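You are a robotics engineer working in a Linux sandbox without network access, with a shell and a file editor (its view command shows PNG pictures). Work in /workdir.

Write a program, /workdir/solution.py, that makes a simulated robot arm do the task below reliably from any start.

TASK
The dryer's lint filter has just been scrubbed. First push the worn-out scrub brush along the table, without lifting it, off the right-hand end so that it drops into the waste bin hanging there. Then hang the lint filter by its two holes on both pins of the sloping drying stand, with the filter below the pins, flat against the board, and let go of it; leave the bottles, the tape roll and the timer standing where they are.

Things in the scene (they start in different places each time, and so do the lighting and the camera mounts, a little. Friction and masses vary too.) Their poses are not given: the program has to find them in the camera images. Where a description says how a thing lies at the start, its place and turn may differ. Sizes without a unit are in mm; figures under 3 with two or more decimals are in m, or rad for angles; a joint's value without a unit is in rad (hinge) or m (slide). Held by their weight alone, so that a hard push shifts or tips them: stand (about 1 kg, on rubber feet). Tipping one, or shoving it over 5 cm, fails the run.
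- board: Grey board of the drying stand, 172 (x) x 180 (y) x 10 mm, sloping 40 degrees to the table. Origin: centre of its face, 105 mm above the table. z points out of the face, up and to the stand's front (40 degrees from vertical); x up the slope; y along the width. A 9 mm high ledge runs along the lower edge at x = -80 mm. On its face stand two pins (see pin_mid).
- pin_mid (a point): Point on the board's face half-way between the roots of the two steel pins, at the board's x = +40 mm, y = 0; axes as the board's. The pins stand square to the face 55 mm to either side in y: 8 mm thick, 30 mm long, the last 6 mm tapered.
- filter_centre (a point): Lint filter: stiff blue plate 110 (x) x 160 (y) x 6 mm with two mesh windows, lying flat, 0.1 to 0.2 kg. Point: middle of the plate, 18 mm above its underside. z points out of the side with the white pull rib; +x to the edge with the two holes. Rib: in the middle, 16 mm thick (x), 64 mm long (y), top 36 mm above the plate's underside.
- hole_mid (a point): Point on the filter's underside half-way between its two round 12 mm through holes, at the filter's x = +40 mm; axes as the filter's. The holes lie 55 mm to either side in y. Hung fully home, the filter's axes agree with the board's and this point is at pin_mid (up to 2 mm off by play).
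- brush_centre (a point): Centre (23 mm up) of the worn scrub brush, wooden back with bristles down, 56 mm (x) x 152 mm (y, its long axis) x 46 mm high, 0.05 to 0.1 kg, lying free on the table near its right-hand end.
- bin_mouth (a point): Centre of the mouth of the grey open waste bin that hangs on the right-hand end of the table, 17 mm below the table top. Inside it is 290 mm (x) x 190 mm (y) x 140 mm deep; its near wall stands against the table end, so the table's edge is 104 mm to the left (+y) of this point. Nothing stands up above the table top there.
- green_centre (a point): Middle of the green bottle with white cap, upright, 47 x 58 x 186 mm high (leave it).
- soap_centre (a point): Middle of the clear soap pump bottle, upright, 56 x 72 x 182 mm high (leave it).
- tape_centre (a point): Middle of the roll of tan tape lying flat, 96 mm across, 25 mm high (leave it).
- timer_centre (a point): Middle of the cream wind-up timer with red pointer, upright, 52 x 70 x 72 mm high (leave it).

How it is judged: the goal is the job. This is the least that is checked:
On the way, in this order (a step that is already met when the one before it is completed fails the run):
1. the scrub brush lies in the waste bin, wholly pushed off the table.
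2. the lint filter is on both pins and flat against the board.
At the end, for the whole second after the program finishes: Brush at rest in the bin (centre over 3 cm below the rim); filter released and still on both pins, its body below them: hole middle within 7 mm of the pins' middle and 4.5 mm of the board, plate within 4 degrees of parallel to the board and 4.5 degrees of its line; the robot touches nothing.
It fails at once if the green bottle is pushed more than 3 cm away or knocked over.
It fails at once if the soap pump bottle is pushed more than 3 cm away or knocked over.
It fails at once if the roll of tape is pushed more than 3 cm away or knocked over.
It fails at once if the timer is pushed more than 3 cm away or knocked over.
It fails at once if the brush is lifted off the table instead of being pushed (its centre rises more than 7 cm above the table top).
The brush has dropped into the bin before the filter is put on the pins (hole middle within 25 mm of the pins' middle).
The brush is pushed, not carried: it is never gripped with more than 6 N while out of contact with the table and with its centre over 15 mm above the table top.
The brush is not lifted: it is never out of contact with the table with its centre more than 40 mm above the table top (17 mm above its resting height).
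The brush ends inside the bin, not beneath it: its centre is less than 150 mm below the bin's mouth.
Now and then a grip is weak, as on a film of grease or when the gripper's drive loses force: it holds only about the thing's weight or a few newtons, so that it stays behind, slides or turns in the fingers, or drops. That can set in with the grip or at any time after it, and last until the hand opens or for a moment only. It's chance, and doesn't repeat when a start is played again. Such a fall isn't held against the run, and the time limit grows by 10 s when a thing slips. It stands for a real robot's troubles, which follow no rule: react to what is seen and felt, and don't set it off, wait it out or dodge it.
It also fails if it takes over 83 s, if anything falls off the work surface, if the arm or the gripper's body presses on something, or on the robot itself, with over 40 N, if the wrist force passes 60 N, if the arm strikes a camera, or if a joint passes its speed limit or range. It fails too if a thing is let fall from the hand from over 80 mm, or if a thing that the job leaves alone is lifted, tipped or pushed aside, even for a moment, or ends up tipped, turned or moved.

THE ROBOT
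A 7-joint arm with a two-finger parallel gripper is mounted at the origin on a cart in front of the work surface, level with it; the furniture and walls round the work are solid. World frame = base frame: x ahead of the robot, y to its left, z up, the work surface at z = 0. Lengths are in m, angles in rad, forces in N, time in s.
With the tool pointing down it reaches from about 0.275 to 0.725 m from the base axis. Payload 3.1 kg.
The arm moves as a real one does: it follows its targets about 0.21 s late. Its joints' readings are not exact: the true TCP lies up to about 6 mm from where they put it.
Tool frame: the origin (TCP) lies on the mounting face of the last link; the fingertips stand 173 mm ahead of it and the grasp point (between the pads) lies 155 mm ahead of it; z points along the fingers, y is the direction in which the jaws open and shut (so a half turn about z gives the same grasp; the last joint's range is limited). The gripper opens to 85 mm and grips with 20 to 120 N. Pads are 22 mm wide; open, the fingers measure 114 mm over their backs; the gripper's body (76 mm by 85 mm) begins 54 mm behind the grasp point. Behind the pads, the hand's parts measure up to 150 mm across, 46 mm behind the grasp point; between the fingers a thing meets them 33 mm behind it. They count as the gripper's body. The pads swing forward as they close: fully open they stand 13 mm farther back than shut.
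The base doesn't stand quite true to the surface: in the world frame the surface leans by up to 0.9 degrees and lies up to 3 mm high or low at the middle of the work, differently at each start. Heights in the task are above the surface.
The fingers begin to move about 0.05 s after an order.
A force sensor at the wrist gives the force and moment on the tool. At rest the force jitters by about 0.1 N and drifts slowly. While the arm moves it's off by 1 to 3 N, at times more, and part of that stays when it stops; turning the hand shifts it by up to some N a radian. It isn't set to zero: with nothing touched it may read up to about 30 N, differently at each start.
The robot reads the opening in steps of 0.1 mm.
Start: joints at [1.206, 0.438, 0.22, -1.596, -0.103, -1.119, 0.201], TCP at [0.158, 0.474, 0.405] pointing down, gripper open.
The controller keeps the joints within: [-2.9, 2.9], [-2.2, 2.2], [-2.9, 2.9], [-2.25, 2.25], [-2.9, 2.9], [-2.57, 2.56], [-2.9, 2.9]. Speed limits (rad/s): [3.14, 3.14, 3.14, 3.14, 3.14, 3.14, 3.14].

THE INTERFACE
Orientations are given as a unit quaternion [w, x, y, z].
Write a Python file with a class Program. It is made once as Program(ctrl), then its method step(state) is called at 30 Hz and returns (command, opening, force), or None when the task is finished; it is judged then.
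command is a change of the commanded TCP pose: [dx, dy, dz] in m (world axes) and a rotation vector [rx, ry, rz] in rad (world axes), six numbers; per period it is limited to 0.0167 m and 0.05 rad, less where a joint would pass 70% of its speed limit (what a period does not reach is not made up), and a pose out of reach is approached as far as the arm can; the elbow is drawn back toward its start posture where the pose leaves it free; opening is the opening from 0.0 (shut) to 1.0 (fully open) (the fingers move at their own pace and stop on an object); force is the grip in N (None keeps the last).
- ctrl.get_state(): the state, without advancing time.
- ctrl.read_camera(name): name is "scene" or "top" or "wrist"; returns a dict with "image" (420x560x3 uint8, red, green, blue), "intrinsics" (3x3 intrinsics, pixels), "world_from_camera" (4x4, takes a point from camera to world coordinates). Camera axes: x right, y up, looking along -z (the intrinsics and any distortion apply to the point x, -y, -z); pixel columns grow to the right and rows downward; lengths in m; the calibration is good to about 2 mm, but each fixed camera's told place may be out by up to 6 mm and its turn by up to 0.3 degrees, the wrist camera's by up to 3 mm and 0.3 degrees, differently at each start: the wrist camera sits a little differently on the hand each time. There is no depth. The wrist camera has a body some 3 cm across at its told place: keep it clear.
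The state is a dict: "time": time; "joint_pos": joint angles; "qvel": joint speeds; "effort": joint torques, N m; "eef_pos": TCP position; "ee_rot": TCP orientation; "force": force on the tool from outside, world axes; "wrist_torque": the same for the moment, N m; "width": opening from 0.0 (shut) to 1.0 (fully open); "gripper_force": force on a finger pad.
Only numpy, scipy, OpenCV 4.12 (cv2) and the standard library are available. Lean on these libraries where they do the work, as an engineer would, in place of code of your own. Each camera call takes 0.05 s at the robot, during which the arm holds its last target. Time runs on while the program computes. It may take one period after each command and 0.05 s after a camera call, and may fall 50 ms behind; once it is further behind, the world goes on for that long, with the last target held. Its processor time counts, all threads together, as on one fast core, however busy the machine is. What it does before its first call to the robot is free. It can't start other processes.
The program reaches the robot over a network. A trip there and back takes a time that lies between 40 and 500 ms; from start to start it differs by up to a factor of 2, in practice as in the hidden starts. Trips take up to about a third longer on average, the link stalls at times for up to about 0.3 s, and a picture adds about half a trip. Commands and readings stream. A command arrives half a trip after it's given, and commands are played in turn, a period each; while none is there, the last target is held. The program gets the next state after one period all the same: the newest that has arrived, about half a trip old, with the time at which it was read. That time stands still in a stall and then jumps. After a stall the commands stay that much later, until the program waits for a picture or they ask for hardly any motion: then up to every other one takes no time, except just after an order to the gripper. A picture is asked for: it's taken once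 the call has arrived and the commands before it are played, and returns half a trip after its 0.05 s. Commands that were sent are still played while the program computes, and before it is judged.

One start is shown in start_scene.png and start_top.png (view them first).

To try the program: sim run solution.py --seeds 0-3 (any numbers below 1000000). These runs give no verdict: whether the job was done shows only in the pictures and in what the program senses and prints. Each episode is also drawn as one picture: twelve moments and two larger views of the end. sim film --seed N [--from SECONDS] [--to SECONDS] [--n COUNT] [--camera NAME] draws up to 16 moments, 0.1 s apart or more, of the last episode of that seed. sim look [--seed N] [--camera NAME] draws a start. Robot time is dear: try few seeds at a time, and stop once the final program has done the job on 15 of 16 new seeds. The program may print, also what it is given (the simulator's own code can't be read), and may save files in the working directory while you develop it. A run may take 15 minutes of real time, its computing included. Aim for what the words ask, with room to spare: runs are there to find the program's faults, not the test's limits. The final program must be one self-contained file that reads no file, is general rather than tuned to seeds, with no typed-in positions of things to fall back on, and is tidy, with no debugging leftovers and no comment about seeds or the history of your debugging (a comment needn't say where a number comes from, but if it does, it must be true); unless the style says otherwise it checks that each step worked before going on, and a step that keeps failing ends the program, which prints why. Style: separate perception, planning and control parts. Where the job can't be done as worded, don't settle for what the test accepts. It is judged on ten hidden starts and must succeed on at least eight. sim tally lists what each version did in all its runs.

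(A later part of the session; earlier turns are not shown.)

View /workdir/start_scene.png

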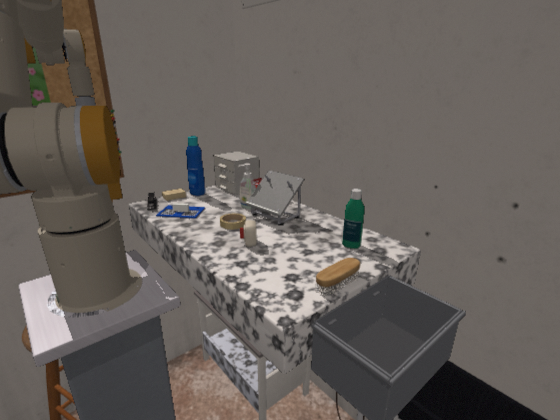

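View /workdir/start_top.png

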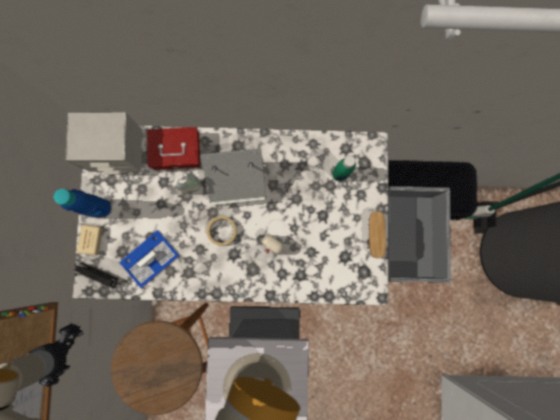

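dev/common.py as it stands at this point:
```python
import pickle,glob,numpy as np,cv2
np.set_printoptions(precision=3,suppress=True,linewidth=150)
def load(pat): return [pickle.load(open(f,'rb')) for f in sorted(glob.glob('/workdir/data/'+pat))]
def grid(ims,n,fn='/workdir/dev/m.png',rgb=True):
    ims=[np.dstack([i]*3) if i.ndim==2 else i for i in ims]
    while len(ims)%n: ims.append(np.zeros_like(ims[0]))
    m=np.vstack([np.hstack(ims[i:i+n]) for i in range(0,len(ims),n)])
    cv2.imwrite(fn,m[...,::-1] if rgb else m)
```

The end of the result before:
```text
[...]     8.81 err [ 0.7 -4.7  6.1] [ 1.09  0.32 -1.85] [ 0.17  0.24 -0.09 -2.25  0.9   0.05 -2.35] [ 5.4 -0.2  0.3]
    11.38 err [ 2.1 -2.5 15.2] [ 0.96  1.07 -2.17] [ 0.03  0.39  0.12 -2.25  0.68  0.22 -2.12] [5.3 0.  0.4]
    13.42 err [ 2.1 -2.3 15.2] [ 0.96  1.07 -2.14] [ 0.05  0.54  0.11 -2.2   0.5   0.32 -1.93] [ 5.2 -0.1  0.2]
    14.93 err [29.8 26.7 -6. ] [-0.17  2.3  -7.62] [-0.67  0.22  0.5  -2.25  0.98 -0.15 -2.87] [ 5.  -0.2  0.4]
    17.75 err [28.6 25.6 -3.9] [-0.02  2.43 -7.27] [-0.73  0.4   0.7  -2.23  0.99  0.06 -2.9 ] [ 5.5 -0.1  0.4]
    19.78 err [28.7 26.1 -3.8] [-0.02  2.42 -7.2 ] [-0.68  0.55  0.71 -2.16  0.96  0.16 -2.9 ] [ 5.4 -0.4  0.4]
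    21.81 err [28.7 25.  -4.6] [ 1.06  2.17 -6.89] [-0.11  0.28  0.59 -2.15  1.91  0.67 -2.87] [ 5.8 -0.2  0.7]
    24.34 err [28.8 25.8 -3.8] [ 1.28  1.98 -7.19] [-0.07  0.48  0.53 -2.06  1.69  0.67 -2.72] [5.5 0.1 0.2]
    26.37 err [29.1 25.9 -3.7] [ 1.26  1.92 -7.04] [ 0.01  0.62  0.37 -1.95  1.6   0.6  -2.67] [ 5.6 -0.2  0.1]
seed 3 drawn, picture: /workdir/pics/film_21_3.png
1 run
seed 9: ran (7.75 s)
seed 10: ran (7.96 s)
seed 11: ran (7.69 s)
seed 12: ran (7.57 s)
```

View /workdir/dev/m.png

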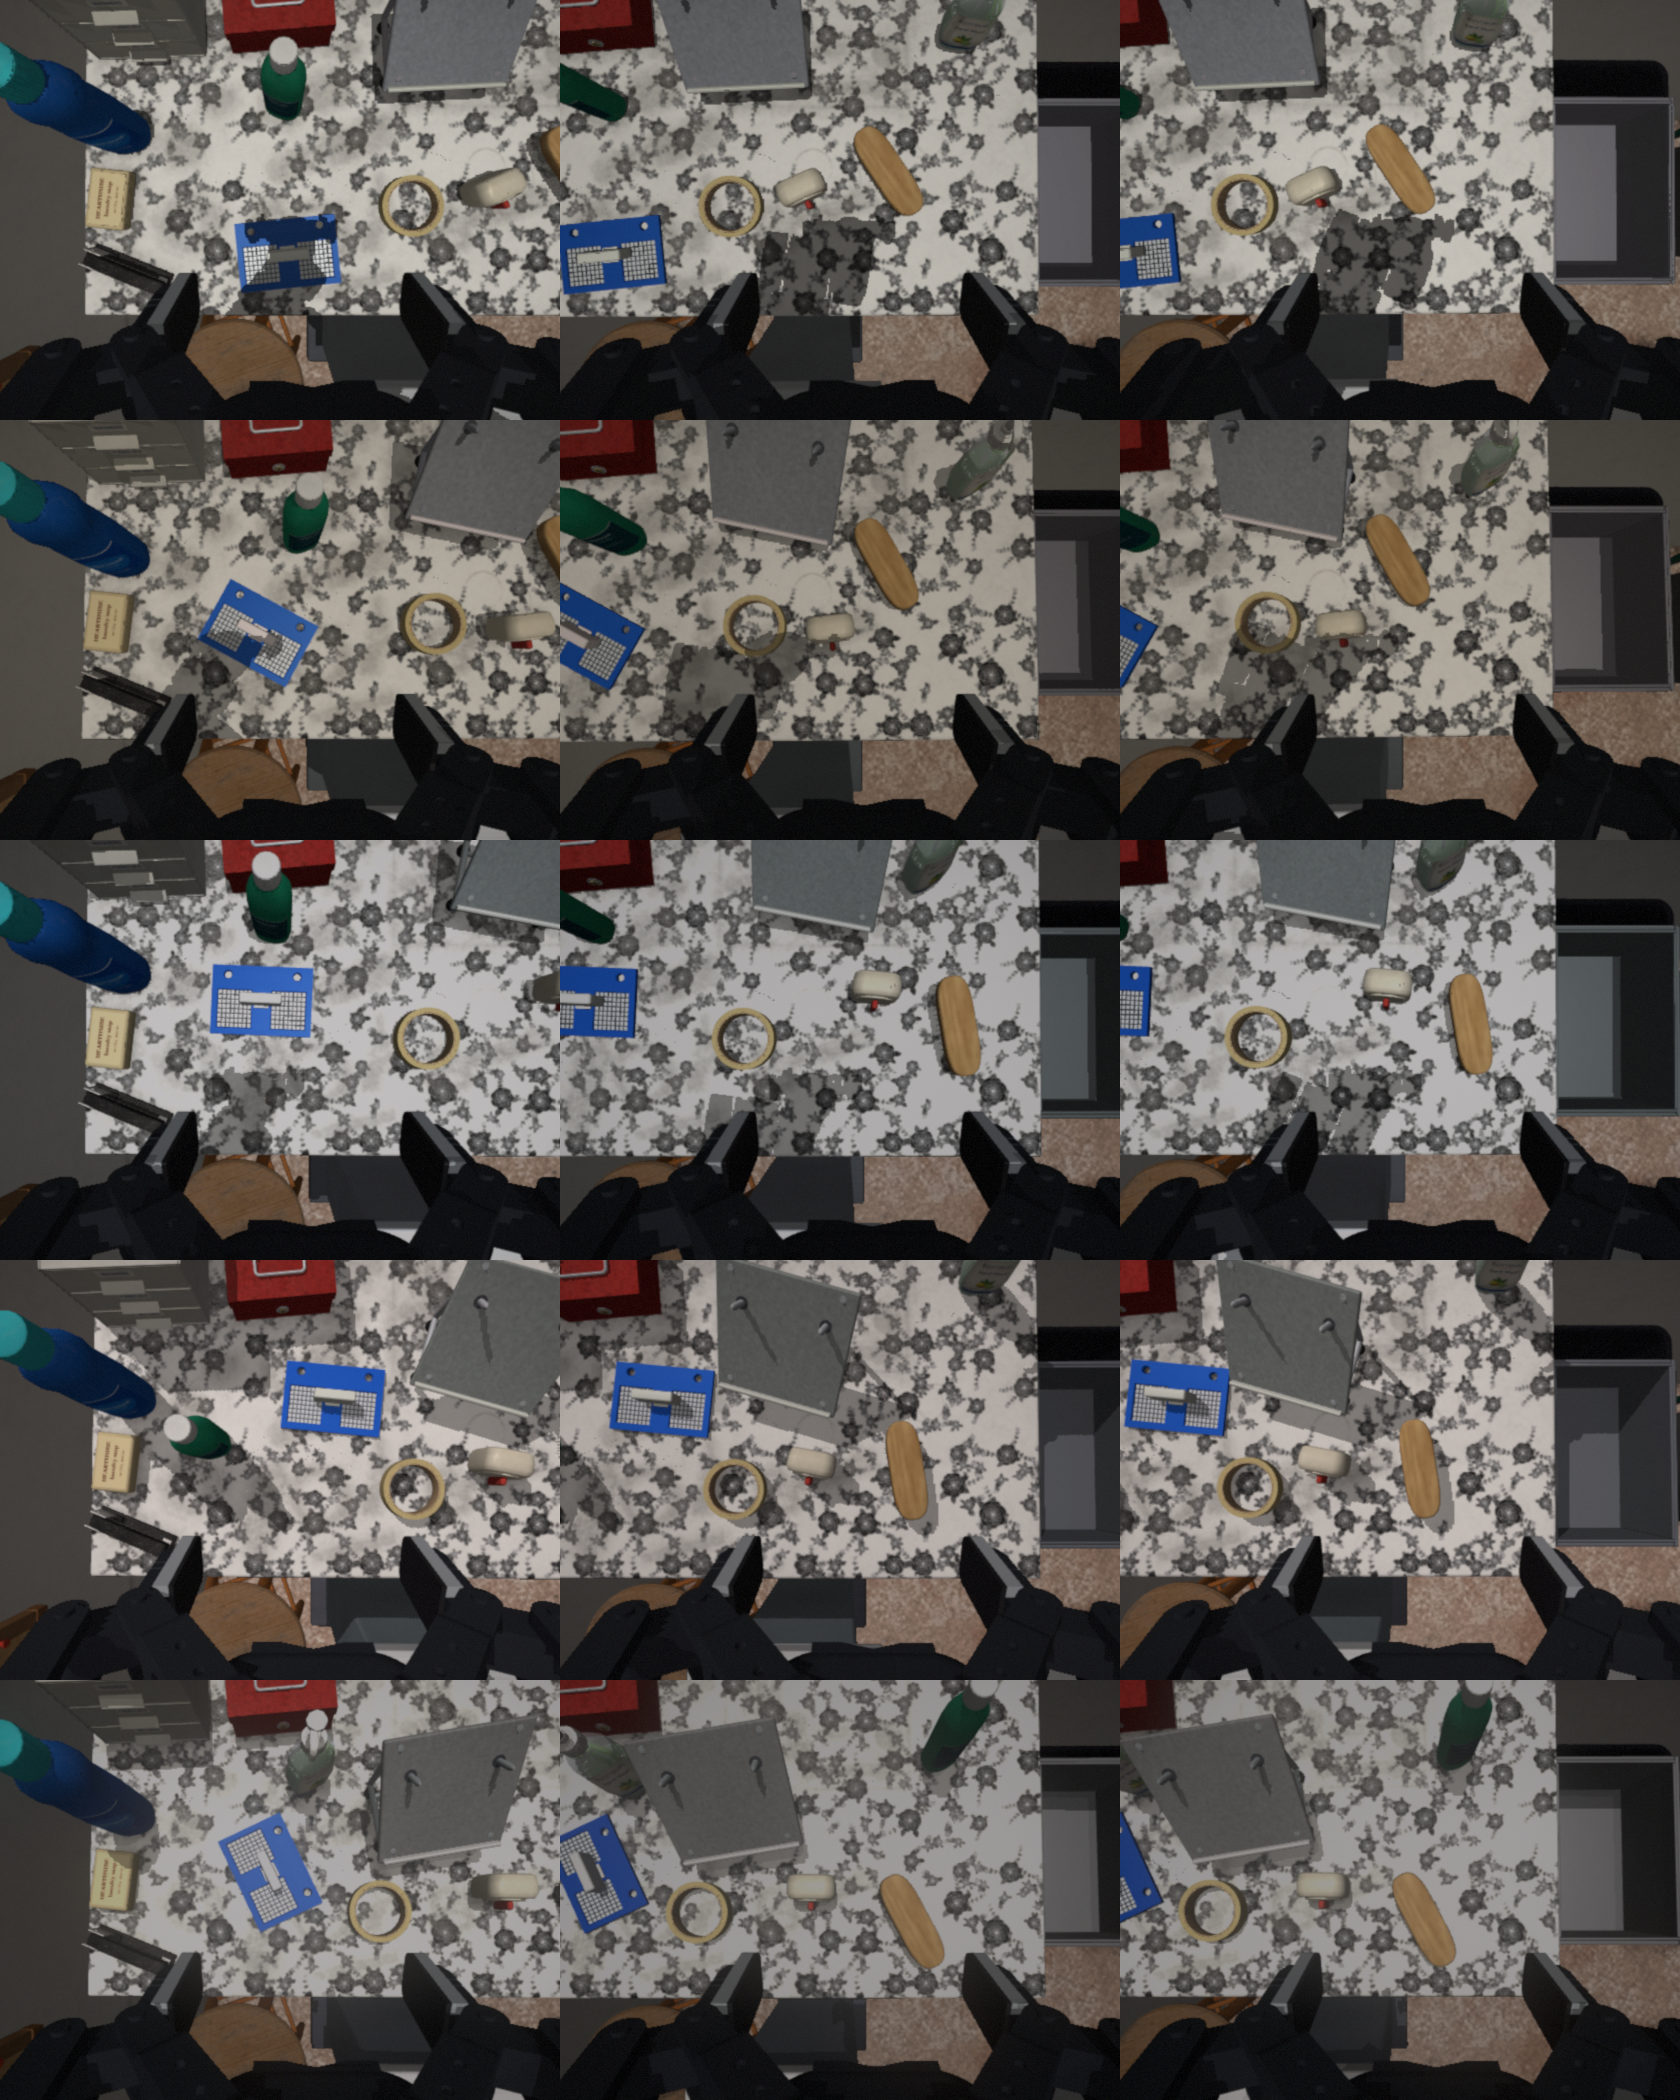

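```bash
cd /workdir/dev; cat > arm.py <<'E'
import numpy as np
from scipy.spatial.transform import Rotation as Rot
OFF=np.array([[0,0,0],[0,.1194,.366],[0,0,0],[0,-.0994,.4167],[0,0,0],[0,-.074,.3268],[0,0,.1869]])
OFF[5]=[0,-.037,.3268];OFF[6]=[0,-.037,.1869];OFF[1]=[0,.0597,.366];OFF[2]=[0,.0597,0];OFF[3]=[0,-.0497,.4167];OFF[4]=[0,-.0497,0]
AX=np.array([[0,0,1],[0,1,0],[0,0,1],[0,-1,0],[0,0,1],[0,-1,0],[0,0,1.]])
Q0=np.array([1.206, 0.438, 0.22, -1.596, -0.103, -1.119, 0.201])
LIM=np.array([2.9,2.2,2.9,2.25,2.9,2.56,2.9])
import cv2
def fk(q):
    R=np.eye(3);p=np.zeros(3);ps=[];ax=[]
    for i in range(7):
        p=p+R@OFF[i];ps.append(p);ax.append(R@AX[i]);R=R@cv2.Rodrigues(AX[i]*q[i])[0]
    ax=np.array(ax);J=np.vstack([np.cross(ax,p-np.array(ps)).T,ax.T])
    return p,R@np.diag([-1,-1,1.]),J
E
cat > t2.py <<'E'
from common import *; from arm import *
A=[];b=[]
for d in load('e[12]_*'):
    L=d['log'];t=np.array([l[0]['time'] for l in L]);Q=np.array([l[0]['joint_pos'] for l in L])
    for i in range(10,len(L)-5,5):
        dt=t[i+5]-t[i]
        if not .15<dt<.18: continue
        q=(Q[i]+Q[i+5])/2
        if (np.abs(q)>LIM-.02).any(): continue
        n=np.linalg.svd(fk(q)[2])[2][-1]
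        A.append(n*(Q0-q));b.append(n@(Q[i+5]-Q[i])/dt)
A=np.array(A);b=np.array(b);x=np.linalg.lstsq(A,b,rcond=None)[0];print(x,b.std(),(A@x-b).std(),len(b))
d=load('e2_*')[0]
for l in d['log'][150:330:6]: print(round(l[0]['time'],2),l[0]['joint_pos'],(l[0]['eef_pos']-l[1])*1000)
E
python3 t2.py
```

```text
[-0.027 -3.911 -0.471  2.724  0.84   0.121 -0.158] 0.2061956857697323 0.14069636652656967 224
5.96 [-0.019  0.111 -0.365 -1.61   0.161 -1.141 -0.417] [-1.334  5.377  0.425]
6.37 [-0.08   0.11  -0.317 -1.608  0.166 -1.145 -0.438] [ 1.588 -2.854  4.174]
6.57 [-0.089  0.102 -0.304 -1.618  0.16  -1.143 -0.441] [ -1.32  -13.633  18.655]
6.77 [-0.09   0.082 -0.275 -1.67   0.137 -1.087 -0.47 ] [ -3.417 -26.929  33.299]
6.97 [-0.07   0.055 -0.243 -1.76   0.099 -0.984 -0.527] [ -5.058 -37.648  45.531]
7.17 [-0.028  0.03  -0.207 -1.883  0.047 -0.834 -0.604] [ -5.49  -43.873  53.252]
7.32 [ 0.012  0.019 -0.182 -1.988 -0.003 -0.696 -0.664] [ -6.227 -52.469  64.034]
7.57 [ 0.099  0.025 -0.164 -2.156 -0.121 -0.449 -0.728] [ -6.06  -47.17   59.061]
7.77 [ 0.309  0.117 -0.312 -2.222 -0.17  -0.247 -0.805] [ -4.438 -44.814  56.103]
7.97 [ 0.486  0.243 -0.429 -2.239  0.013 -0.075 -1.102] [ -2.564 -32.566  44.054]
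8.17 [ 0.481  0.289 -0.382 -2.243  0.295  0.019 -1.511] [ -1.267 -20.537  30.639]
8.36 [ 0.358  0.281 -0.249 -2.244  0.586  0.052 -1.927] [-0.517 -9.67  13.548]
8.56 [ 0.214  0.251 -0.125 -2.245  0.827  0.055 -2.254] [ 0.463 -5.817  7.167]
8.77 [ 0.176  0.242 -0.094 -2.245  0.893  0.055 -2.346] [ 0.812 -4.874  6.244]
9.18 [ 0.17   0.241 -0.089 -2.247  0.91   0.055 -2.364] [-1.145 -4.303  7.025]
9.36 [ 0.161  0.239 -0.082 -2.247  0.922  0.055 -2.38 ] [-5.03  -4.323 11.499]
9.57 [ 0.062  0.226 -0.01  -2.247  1.067  0.046 -2.559] [-9.413 -4.265 15.633]
9.77 [-0.036  0.221  0.065 -2.247  1.178  0.041 -2.694] [-12.071  -5.257  21.335]
9.97 [-0.073  0.231  0.119 -2.247  1.159  0.063 -2.67 ] [-11.866  -3.713  27.035]
10.17 [-0.07   0.26   0.144 -2.247  1.061  0.097 -2.553] [-11.276  -4.957  28.85 ]
10.37 [-0.041  0.296  0.145 -2.247  0.934  0.134 -2.405] [-9.336 -4.431 28.652]
10.57 [-0.013  0.333  0.141 -2.247  0.822  0.168 -2.277] [-5.85  -3.484 25.574]
10.78 [ 0.008  0.363  0.133 -2.247  0.743  0.195 -2.187] [-1.473 -3.14  20.626]
10.97 [ 0.02   0.381  0.127 -2.247  0.7    0.21  -2.139] [ 1.416 -3.188 16.705]
11.17 [ 0.027  0.387  0.122 -2.247  0.686  0.215 -2.123] [ 2.108 -2.649 15.536]
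11.38 [ 0.029  0.389  0.121 -2.248  0.683  0.216 -2.12 ] [ 2.004 -2.473 15.275]
11.79 [ 0.03   0.389  0.121 -2.248  0.682  0.216 -2.119] [-1.049 -2.547 18.56 ]
11.98 [ 0.03   0.394  0.121 -2.248  0.675  0.221 -2.112] [-6.427 -3.028 24.718]
12.18 [ 0.03   0.412  0.122 -2.248  0.648  0.235 -2.083] [-11.401  -3.84   28.686]
12.39 [ 0.03   0.444  0.128 -2.24   0.609  0.259 -2.044] [-11.352  -3.232  29.614]
```

```bash
cd /workdir/dev; cat >> arm.py <<'E'
def ikstep(q,dp,dr,mask,k,lam=1e-4,it=3):
    p,R,J=fk(q);pt=p+dp;Rt=cv2.Rodrigues(np.array(dr,float))[0]@R;q=q.copy();qs=q.copy()
    for i in range(it):
        p,R,J=fk(q);e=np.r_[pt-p,cv2.Rodrigues(Rt@R.T)[0].ravel()]
        Jp=J.T@np.linalg.inv(J@J.T+lam*np.eye(6));dq=Jp@e
        if i==0:
            n=np.linalg.svd(J)[2][-1];dq+=n*(n@(k*mask*(Q0-q)))
        q=np.clip(q+dq,-LIM,LIM)
    m=np.abs(q-qs).max()/(.7*3.14/30)
    return qs+(q-qs)/max(1,m)
E
cat > t3.py <<'E'
from common import *; from arm import *
ds=[load('e1_*')[0],load('e2_*')[1]]
for name,mask in dict(all=np.ones(7),q4=np.eye(7)[3],q3=np.eye(7)[2],q34=np.eye(7)[2]+np.eye(7)[3],q234=np.r_[0,1,1,1,0,0,0],q1234=np.r_[1,1,1,1,0,0,0],q35=np.r_[0,0,1,0,1,0,0],no1=np.r_[0,1,1,1,1,1,1],no17=np.r_[0,1,1,1,1,1,0]).items():
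  for k in (0,.01,.03,.1,.3):
    out=[]
    for d in ds:
        L=d['log'];q=L[0][0]['joint_pos'].copy();E=[]
        for i in range(1,len(L)-8):
            q=ikstep(q,L[i][1]-L[i-1][1],(Rot.from_rotvec(L[i][2])*Rot.from_rotvec(L[i-1][2]).inv()).as_rotvec(),mask,k)
            E.append(q-L[i+8][0]['joint_pos'])
        out.append(np.sqrt(np.mean(np.square(E))))
    print(name,k,np.array(out))
E
python3 t3.py
```

```text
all 0 [0.118 0.079]
all 0.01 [0.129 0.072]
all 0.03 [0.146 0.064]
all 0.1 [0.156 0.057]
all 0.3 [0.157 0.054]
q4 0 [0.118 0.079]
q4 0.01 [0.108 0.08 ]
q4 0.03 [0.093 0.083]
q4 0.1 [0.072 0.09 ]
q4 0.3 [0.123 0.105]
q3 0 [0.118 0.079]
q3 0.01 [0.095 0.038]
q3 0.03 [0.097 0.069]
q3 0.1 [0.088 0.164]
q3 0.3 [0.1   0.219]
q34 0 [0.118 0.079]
q34 0.01 [0.093 0.039]
q34 0.03 [0.094 0.063]
q34 0.1 [0.082 0.146]
q34 0.3 [0.142 0.194]
q234 0 [0.118 0.079]
q234 0.01 [0.092 0.045]
q234 0.03 [0.089 0.044]
q234 0.1 [0.071 0.105]
q234 0.3 [0.137 0.144]
q1234 0 [0.118 0.079]
q1234 0.01 [0.128 0.065]
q1234 0.03 [0.147 0.059]
q1234 0.1 [0.188 0.062]
q1234 0.3 [0.295 0.065]
q35 0 [0.118 0.079]
q35 0.01 [0.086 0.039]
q35 0.03 [0.072 0.066]
q35 0.1 [0.078 0.16 ]
q35 0.3 [0.097 0.213]
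no1 0 [0.118 0.079]
no1 0.01 [0.12  0.054]
no1 0.03 [0.129 0.038]
no1 0.1 [0.137 0.084]
no1 0.3 [0.142 0.122]
no17 0 [0.118 0.079]
no17 0.01 [0.07  0.046]
no17 0.03 [0.046 0.042]
no17 0.1 [0.098 0.102]
no17 0.3 [0.135 0.139]
```

```bash
cd /workdir/dev; cat > t4.py <<'E'
from common import *; from arm import *
import itertools
def down(yaw): return Rot.from_euler('z',yaw)*Rot.from_euler('x',np.pi)
def go(q,p1,R1,n,mask,k,tr):
    p,R,_=fk(q);d=(p1-p)/n;r=(R1*Rot.from_matrix(R).inv()).as_rotvec()/n
    for i in range(n): q=ikstep(q,d,r,mask,k,it=2);tr.append(q)
    for i in range(15): q=ikstep(q,d*0,r*0,mask,k,it=2);tr.append(q)
    p,R,_=fk(q);return q,np.linalg.norm(p-p1)
mask=np.r_[0,1,1,1,1,1,0];k=.03
for side in (1,-1):
  q1,_=go(Q0,np.array([.45,.28,.30]),down(side*1.5),90,mask,k,[])
  for xb,rho in ((.55,12),(.55,16),(.58,8),(.58,12),(.62,0),(.62,8),(.68,0),(.68,8)):
    row=[]
    for yb,yaw in ((.02,-.3),(-.1,.3),(.02,.3),(-.1,-.3)):
        B=Rot.from_euler('z',yaw)*Rot.from_euler('y',-.698);F=B*Rot.from_euler('y',np.radians(rho))
        def tcp(s): return np.array([xb,yb,.105])+B.apply([.04,0,s])+F.apply([-.04,0,.18])
        T=F*down(side*np.pi/2);tr=[];t2=[]
        q,e=go(q1,tcp(.055),T,75,mask,k,tr)
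        q,e=go(q,tcp(.055),T,20,mask,k,tr)
        q,e2=go(q,tcp(0),T,75,mask,k,t2);t2=np.array(t2);tr=np.array(tr)
        row.append(f"q4 {tr[:,3].min():.2f} q567 {q[4:].round(1)} mv {np.ptp(t2,axis=0).max():.2f} e{1000*max(e,e2):.0f}")
    print(side,xb,rho,' | '.join(row))
E
python3 t4.py
```

```text
1 0.55 12 q4 -2.07 q567 [ 0.  -0.1 -0.9] mv 0.16 e0 | q4 -2.14 q567 [ 0.4 -0.3 -2.5] mv 0.14 e0 | q4 -2.24 q567 [ 0.3 -0.1 -2.1] mv 0.16 e0 | q4 -2.11 q567 [ 0.1 -0.  -1.3] mv 0.14 e0
1 0.55 16 q4 -2.03 q567 [-0.1 -0.2 -0.9] mv 0.13 e0 | q4 -2.06 q567 [ 0.3 -0.4 -2.3] mv 0.14 e0 | q4 -2.13 q567 [ 0.2 -0.2 -2. ] mv 0.15 e0 | q4 -2.06 q567 [-0.  -0.2 -1.3] mv 0.14 e0
1 0.58 8 q4 -2.02 q567 [ 0.1 -0.  -1. ] mv 0.15 e0 | q4 -2.17 q567 [ 0.5 -0.2 -2.6] mv 0.15 e0 | q4 -2.25 q567 [ 0.3 -0.  -2.1] mv 0.17 e0 | q4 -2.08 q567 [ 0.2  0.  -1.4] mv 0.15 e0
1 0.58 12 q4 -1.99 q567 [-0.  -0.1 -0.9] mv 0.13 e0 | q4 -2.07 q567 [ 0.3 -0.3 -2.4] mv 0.14 e0 | q4 -2.15 q567 [ 0.2 -0.2 -2. ] mv 0.16 e0 | q4 -2.04 q567 [ 0.1 -0.1 -1.3] mv 0.13 e0
1 0.62 0 q4 -1.98 q567 [ 0.3  0.1 -1.1] mv 0.15 e0 | q4 -2.25 q567 [ 0.1  0.1 -2.3] mv 0.23 e31 | q4 -2.25 q567 [ 0.1  0.2 -2. ] mv 0.20 e22 | q4 -2.05 q567 [ 0.3  0.2 -1.5] mv 0.16 e0
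1 0.62 8 q4 -1.92 q567 [ 0.  -0.1 -0.9] mv 0.13 e0 | q4 -2.05 q567 [ 0.3 -0.2 -2.4] mv 0.14 e0 | q4 -2.13 q567 [ 0.2 -0.1 -2.1] mv 0.16 e0 | q4 -1.97 q567 [ 0.1 -0.  -1.3] mv 0.12 e0
1 0.68 0 q4 -1.83 q567 [ 0.2  0.  -1. ] mv 0.12 e0 | q4 -2.09 q567 [ 0.3 -0.1 -2.4] mv 0.16 e0 | q4 -2.11 q567 [ 0.1  0.1 -2.1] mv 0.18 e0 | q4 -1.89 q567 [ 0.2  0.1 -1.4] mv 0.13 e0
1 0.68 8 q4 -1.78 q567 [-0.1 -0.2 -0.8] mv 0.12 e0 | q4 -1.90 q567 [ 0.2 -0.3 -2.3] mv 0.13 e0 | q4 -1.93 q567 [ 0.1 -0.2 -2. ] mv 0.15 e0 | q4 -1.83 q567 [-0.  -0.1 -1.2] mv 0.12 e0
-1 0.55 12 q4 -2.04 q567 [ 0.  -0.1  2.2] mv 0.12 e0 | q4 -2.10 q567 [ 0.4 -0.3  0.6] mv 0.14 e0 | q4 -2.20 q567 [ 0.3 -0.1  1. ] mv 0.16 e0 | q4 -2.09 q567 [ 0.1 -0.1  1.8] mv 0.12 e0
-1 0.55 16 q4 -2.00 q567 [-0.1 -0.2  2.3] mv 0.13 e0 | q4 -2.03 q567 [ 0.3 -0.4  0.8] mv 0.13 e0 | q4 -2.10 q567 [ 0.2 -0.2  1.2] mv 0.15 e0 | q4 -2.03 q567 [ 0.  -0.2  1.9] mv 0.13 e0
-1 0.58 8 q4 -2.00 q567 [ 0.1 -0.   2.2] mv 0.12 e0 | q4 -2.12 q567 [ 0.5 -0.2  0.5] mv 0.14 e0 | q4 -2.23 q567 [ 0.3 -0.   1. ] mv 0.16 e0 | q4 -2.06 q567 [0.2 0.  1.7] mv 0.12 e0
-1 0.58 12 q4 -1.96 q567 [-0.  -0.1  2.2] mv 0.12 e0 | q4 -2.03 q567 [ 0.3 -0.3  0.7] mv 0.13 e0 | q4 -2.11 q567 [ 0.2 -0.2  1.1] mv 0.15 e0 | q4 -2.01 q567 [ 0.1 -0.1  1.8] mv 0.13 e0
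-1 0.62 0 q4 -1.96 q567 [0.3 0.1 2.1] mv 0.13 e0 | q4 -2.25 q567 [0.3 0.  0.7] mv 0.19 e3 | q4 -2.25 q567 [0.1 0.2 1.1] mv 0.16 e21 | q4 -2.03 q567 [0.3 0.2 1.6] mv 0.14 e0
-1 0.62 8 q4 -1.90 q567 [ 0.  -0.1  2.2] mv 0.11 e0 | q4 -2.01 q567 [ 0.4 -0.2  0.7] mv 0.14 e0 | q4 -2.09 q567 [ 0.2 -0.1  1.1] mv 0.15 e0 | q4 -1.95 q567 [ 0.1 -0.   1.8] mv 0.12 e0
-1 0.68 0 q4 -1.80 q567 [0.2 0.  2.2] mv 0.10 e0 | q4 -2.04 q567 [ 0.3 -0.1  0.7] mv 0.14 e0 | q4 -2.09 q567 [0.2 0.1 1.1] mv 0.14 e0 | q4 -1.87 q567 [0.2 0.1 1.8] mv 0.11 e0
-1 0.68 8 q4 -1.74 q567 [-0.1 -0.2  2.3] mv 0.11 e0 | q4 -1.86 q567 [ 0.2 -0.3  0.9] mv 0.13 e0 | q4 -1.89 q567 [ 0.1 -0.2  1.2] mv 0.14 e0 | q4 -1.80 q567 [-0.  -0.1  2. ] mv 0.12 e0
```

```bash
cd /workdir/dev; sed -e 's/for side in (1,-1):/for side,beta in ((1,12),(1,20),(1,-20),(-1,12),(-1,-20)):/' -e 's/((.55,12),(.55,16),(.58,8),(.58,12),(.62,0),(.62,8),(.68,0),(.68,8))/((.55,0),(.55,8),(.58,0),(.58,5),(.62,0))/' -e 's/F.apply(\[-.04,0,.18\])/F.apply([-.04,0,.025])+(F*Rot.from_euler("x",-np.radians(beta))).apply([0,0,.155])/' -e 's/T=F\*down/T=F*Rot.from_euler("x",-np.radians(beta))*down/' -e 's/print(side,/print(side,beta,/' t4.py > t5.py; python3 t5.py
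```

```text
1 12 0.55 0 q4 -2.05 q567 [ 0.2  0.  -0.6] mv 0.13 e0 | q4 -2.25 q567 [ 0.1  0.5 -2.1] mv 0.21 e101 | q4 -2.25 q567 [ 0.3  0.5 -1.9] mv 0.14 e39 | q4 -2.13 q567 [ 0.4  0.2 -1.2] mv 0.16 e0
1 12 0.55 8 q4 -2.01 q567 [-0.1 -0.2 -0.5] mv 0.16 e0 | q4 -2.25 q567 [ 0.2  0.1 -2.2] mv 0.22 e13 | q4 -2.22 q567 [ 0.3  0.2 -1.9] mv 0.17 e0 | q4 -2.07 q567 [ 0.1 -0.  -1. ] mv 0.14 e0
1 12 0.58 0 q4 -1.97 q567 [ 0.1 -0.  -0.6] mv 0.13 e0 | q4 -2.25 q567 [ 0.1  0.4 -2.1] mv 0.20 e50 | q4 -2.25 q567 [ 0.3  0.4 -1.9] mv 0.15 e0 | q4 -2.05 q567 [ 0.3  0.1 -1.1] mv 0.14 e0
1 12 0.58 5 q4 -1.95 q567 [-0.1 -0.1 -0.5] mv 0.14 e0 | q4 -2.25 q567 [ 0.2  0.2 -2.2] mv 0.21 e0 | q4 -2.19 q567 [ 0.3  0.2 -1.9] mv 0.17 e0 | q4 -2.01 q567 [ 0.2  0.  -1. ] mv 0.13 e0
1 12 0.62 0 q4 -1.87 q567 [-0.  -0.1 -0.5] mv 0.12 e0 | q4 -2.22 q567 [ 0.2  0.3 -2.1] mv 0.19 e0 | q4 -2.14 q567 [ 0.3  0.3 -2. ] mv 0.16 e0 | q4 -1.94 q567 [ 0.2  0.1 -1. ] mv 0.11 e0
1 20 0.55 0 q4 -1.98 q567 [-0.2 -0.2 -0.2] mv 0.16 e0 | q4 -2.25 q567 [ 0.3  0.6 -2.1] mv 0.13 e55 | q4 -2.25 q567 [ 0.5  0.5 -1.8] mv 0.15 e0 | q4 -2.07 q567 [ 0.2  0.1 -0.8] mv 0.12 e0
1 20 0.55 8 q4 -1.94 q567 [-0.5 -0.3 -0.1] mv 0.16 e0 | q4 -2.23 q567 [ 0.4  0.2 -2.1] mv 0.19 e0 | q4 -2.18 q567 [ 0.4  0.2 -1.7] mv 0.16 e0 | q4 -2.02 q567 [-0.1 -0.1 -0.7] mv 0.15 e0
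1 20 0.58 0 q4 -1.91 q567 [-0.3 -0.2 -0.2] mv 0.14 e0 | q4 -2.25 q567 [ 0.3  0.5 -2.1] mv 0.14 e6 | q4 -2.19 q567 [ 0.5  0.4 -1.8] mv 0.17 e0 | q4 -1.99 q567 [ 0.2  0.  -0.7] mv 0.12 e0
1 20 0.58 5 q4 -1.89 q567 [-0.5 -0.3 -0.1] mv 0.15 e0 | q4 -2.19 q567 [ 0.4  0.3 -2.1] mv 0.18 e0 | q4 -2.14 q567 [ 0.4  0.2 -1.7] mv 0.15 e0 | q4 -1.96 q567 [-0.  -0.1 -0.7] mv 0.13 e0
1 20 0.62 0 q4 -1.81 q567 [-0.4 -0.2 -0.1] mv 0.14 e0 | q4 -2.14 q567 [ 0.3  0.4 -2.1] mv 0.16 e0 | q4 -2.08 q567 [ 0.5  0.3 -1.8] mv 0.17 e0 | q4 -1.89 q567 [ 0.  -0.  -0.7] mv 0.12 e0
1 -20 0.55 0 q4 -2.25 q567 [ 0.   0.6 -1.4] mv 0.14 e124 | q4 -2.17 q567 [ 0.7 -0.7 -2.9] mv 0.12 e0 | q4 -2.25 q567 [ 1.1 -0.5 -2.9] mv 0.18 e0 | q4 -2.25 q567 [-0.3  0.5 -1.4] mv 0.23 e187
1 -20 0.55 8 q4 -2.25 q567 [ 0.   0.3 -1.4] mv 0.17 e100 | q4 -2.05 q567 [ 0.6 -0.7 -2.9] mv 0.11 e0 | q4 -2.10 q567 [ 0.8 -0.6 -2.9] mv 0.13 e0 | q4 -2.25 q567 [ 0.4  0.  -2. ] mv 0.52 e137
1 -20 0.58 0 q4 -2.25 q567 [ 0.1  0.5 -1.4] mv 0.14 e78 | q4 -2.12 q567 [ 0.7 -0.7 -2.9] mv 0.12 e0 | q4 -2.21 q567 [ 0.9 -0.5 -2.9] mv 0.16 e0 | q4 -2.25 q567 [-0.2  0.4 -1.5] mv 0.22 e137
1 -20 0.58 5 q4 -2.25 q567 [ 0.1  0.3 -1.4] mv 0.15 e56 | q4 -2.04 q567 [ 0.6 -0.7 -2.9] mv 0.12 e0 | q4 -2.09 q567 [ 0.8 -0.5 -2.9] mv 0.14 e0 | q4 -2.25 q567 [-0.1  0.2 -1.6] mv 0.21 e134
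1 -20 0.62 0 q4 -2.25 q567 [ 0.1  0.4 -1.5] mv 0.13 e15 | q4 -2.04 q567 [ 0.6 -0.7 -2.9] mv 0.12 e0 | q4 -2.11 q567 [ 0.8 -0.5 -2.9] mv 0.14 e0 | q4 -2.25 q567 [-0.1  0.3 -1.6] mv 0.20 e65
-1 12 0.55 0 q4 -2.02 q567 [0.2 0.  2.5] mv 0.11 e0 | q4 -2.25 q567 [0.1 0.5 1.1] mv 0.19 e103 | q4 -2.25 q567 [0.3 0.5 1.2] mv 0.12 e38 | q4 -2.11 q567 [0.4 0.2 2. ] mv 0.13 e0
-1 12 0.55 8 q4 -1.97 q567 [-0.1 -0.2  2.6] mv 0.12 e0 | q4 -2.25 q567 [0.2 0.1 1. ] mv 0.18 e8 | q4 -2.21 q567 [0.3 0.1 1.3] mv 0.14 e0 | q4 -2.04 q567 [ 0.1 -0.   2.1] mv 0.11 e0
-1 12 0.58 0 q4 -1.95 q567 [ 0.1 -0.   2.6] mv 0.10 e0 | q4 -2.25 q567 [0.1 0.4 1. ] mv 0.18 e51 | q4 -2.25 q567 [0.3 0.4 1.2] mv 0.12 e0 | q4 -2.03 q567 [0.3 0.1 2. ] mv 0.11 e0
-1 12 0.58 5 q4 -1.92 q567 [-0.1 -0.1  2.6] mv 0.11 e0 | q4 -2.25 q567 [0.2 0.2 1. ] mv 0.18 e0 | q4 -2.17 q567 [0.3 0.2 1.2] mv 0.14 e0 | q4 -1.99 q567 [0.2 0.  2.1] mv 0.10 e0
-1 12 0.62 0 q4 -1.85 q567 [-0.  -0.1  2.6] mv 0.11 e0 | q4 -2.22 q567 [0.2 0.3 1. ] mv 0.17 e0 | q4 -2.14 q567 [0.3 0.3 1.2] mv 0.14 e0 | q4 -1.92 q567 [0.2 0.1 2.1] mv 0.11 e0
-1 -20 0.55 0 q4 -2.25 q567 [0.  0.6 1.8] mv 0.14 e127 | q4 -2.10 q567 [ 0.8 -0.7 -0. ] mv 0.12 e0 | q4 -2.19 q567 [ 1.1 -0.5 -0.2] mv 0.14 e0 | q4 -2.25 q567 [-0.3  0.5  1.7] mv 0.22 e197
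-1 -20 0.55 8 q4 -2.25 q567 [0.1 0.3 1.8] mv 0.18 e100 | q4 -2.00 q567 [ 0.6 -0.7  0.3] mv 0.11 e0 | q4 -2.05 q567 [ 0.8 -0.6  0.3] mv 0.13 e0 | q4 -2.25 q567 [ 1.1 -0.2  0.3] mv 0.18 e0
-1 -20 0.58 0 q4 -2.25 q567 [0.1 0.5 1.7] mv 0.14 e80 | q4 -2.05 q567 [ 0.7 -0.7  0.1] mv 0.12 e0 | q4 -2.13 q567 [ 1.  -0.5 -0. ] mv 0.14 e0 | q4 -2.25 q567 [-0.2  0.4  1.6] mv 0.20 e144
-1 -20 0.58 5 q4 -2.25 q567 [0.1 0.3 1.7] mv 0.16 e57 | q4 -1.99 q567 [ 0.6 -0.7  0.3] mv 0.11 e0 | q4 -2.04 q567 [ 0.8 -0.5  0.2] mv 0.13 e0 | q4 -2.25 q567 [0.  0.2 1.5] mv 0.29 e120
-1 -20 0.62 0 q4 -2.25 q567 [0.1 0.4 1.7] mv 0.13 e16 | q4 -1.98 q567 [ 0.6 -0.7  0.2] mv 0.12 e0 | q4 -2.04 q567 [ 0.8 -0.5  0.1] mv 0.13 e0 | q4 -2.25 q567 [-0.1  0.3  1.5] mv 0.17 e67
```

```bash
cd /workdir/dev; cat > t6.py <<'E'
from common import *
import time
def PP(r):
    T=r['world_from_camera']@np.diag([1,-1,-1,1]);return r['intrinsics']@np.linalg.inv(T)[:3],T[:3,3]
def stereo(a,b):
    (Pa,ca),(Pb,cb)=PP(a),PP(b)
    u=(cb-ca);base=np.linalg.norm(u);u/=base;v=np.cross([0,0,-1],u);v/=np.linalg.norm(v);w=np.cross(u,v)
    R=np.array([u,v,w]);f=341.;K=np.array([[f,0,330],[0,f,215],[0,0,1]])
    ims=[]
    for r,P in((a,Pa),(b,Pb)):
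        g=np.log(cv2.cvtColor(r['image'],cv2.COLOR_RGB2GRAY).astype(np.float32)+8)
        g=np.clip((g-2)*70,0,255).astype(np.uint8)
        ims.append(cv2.warpPerspective(g,K@R@np.linalg.inv(P[:,:3]),(660,300)))
    d0=f*base/ca[2]
    sg=cv2.StereoSGBM_create(int(d0)-8,48,5,P1=200,P2=1200,disp12MaxDiff=1,preFilterCap=15,uniquenessRatio=15,speckleWindowSize=80,speckleRange=1,mode=cv2.STEREO_SGBM_MODE_HH4)
    d=sg.compute(*ims)/16.
    ok=d>=int(d0)-8
    vv,uu=np.indices(d.shape);Z=f*base/np.maximum(d,1)
    X=np.stack([(uu-330)/f*Z,(vv-215)/f*Z,Z],-1)@R+ca
    return ims[0],X,ok
ims=[]
for d in load('e2_*'):
    for i in (2,4):
        t=time.process_time();g,X,ok=stereo(*d['pics'][i:i+2]);t=time.process_time()-t
        c=cv2.applyColorMap(np.clip((X[...,2]+.02)/.22*255,0,255).astype(np.uint8),cv2.COLORMAP_TURBO)[...,::-1]*ok[...,None]
        ims.append(cv2.addWeighted(c.astype(np.uint8),.8,np.dstack([g]*3),.2,0))
        m=ok&(abs(X[...,2])<.02);p=X[m];A=np.c_[p[:,0]-.5,p[:,1],np.ones(len(p))]
        k=np.ones(len(p),bool)
        for _ in range(4): co=np.linalg.lstsq(A[k],p[k,2],rcond=None)[0];k=abs(A@co-p[:,2])<.005
        print(round(t,3),co*1000,k.mean())
grid(ims,2)
d=load('e2_*')[0]
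grid([cv2.resize(p['image'],None,fx=1.6,fy=1.6,interpolation=cv2.INTER_CUBIC) for p in (d['pics'][7],d['pics'][13])]+[cv2.resize(p['image'][y:y+210,x:x+280],None,fx=3.2,fy=3.2,interpolation=cv2.INTER_CUBIC) for p,x,y in ((load('e1_*')[1]['pics'][2],140,0),(load('e1_*')[1]['pics'][6],140,0))],2,'m2.png')
E
python3 t6.py
```

View /workdir/dev/m.png

View /workdir/dev/m2.png

```text
0.211 [ 1.869 -5.308  0.025] 0.9134866181322998
0.19 [ 1.921 11.142  7.727] 0.8724882163234929
0.185 [-4.375 -6.407  3.918] 0.8912267016996469
0.163 [-7.924 26.505 10.461] 0.8951934542165207
0.167 [ 2.721 -9.728  7.427] 0.8837501593835954
0.146 [ 2.32   8.132 10.512] 0.9175098577145835
0.163 [  1.885 -31.028   0.703] 0.8353741221234998
0.178 [-0.951  0.192  1.15 ] 0.7767955249225852
0.163 [ -2.143 -12.591   3.924] 0.9319092959158106
0.172 [-5.018  7.661 10.221] 0.9548015799205664
```

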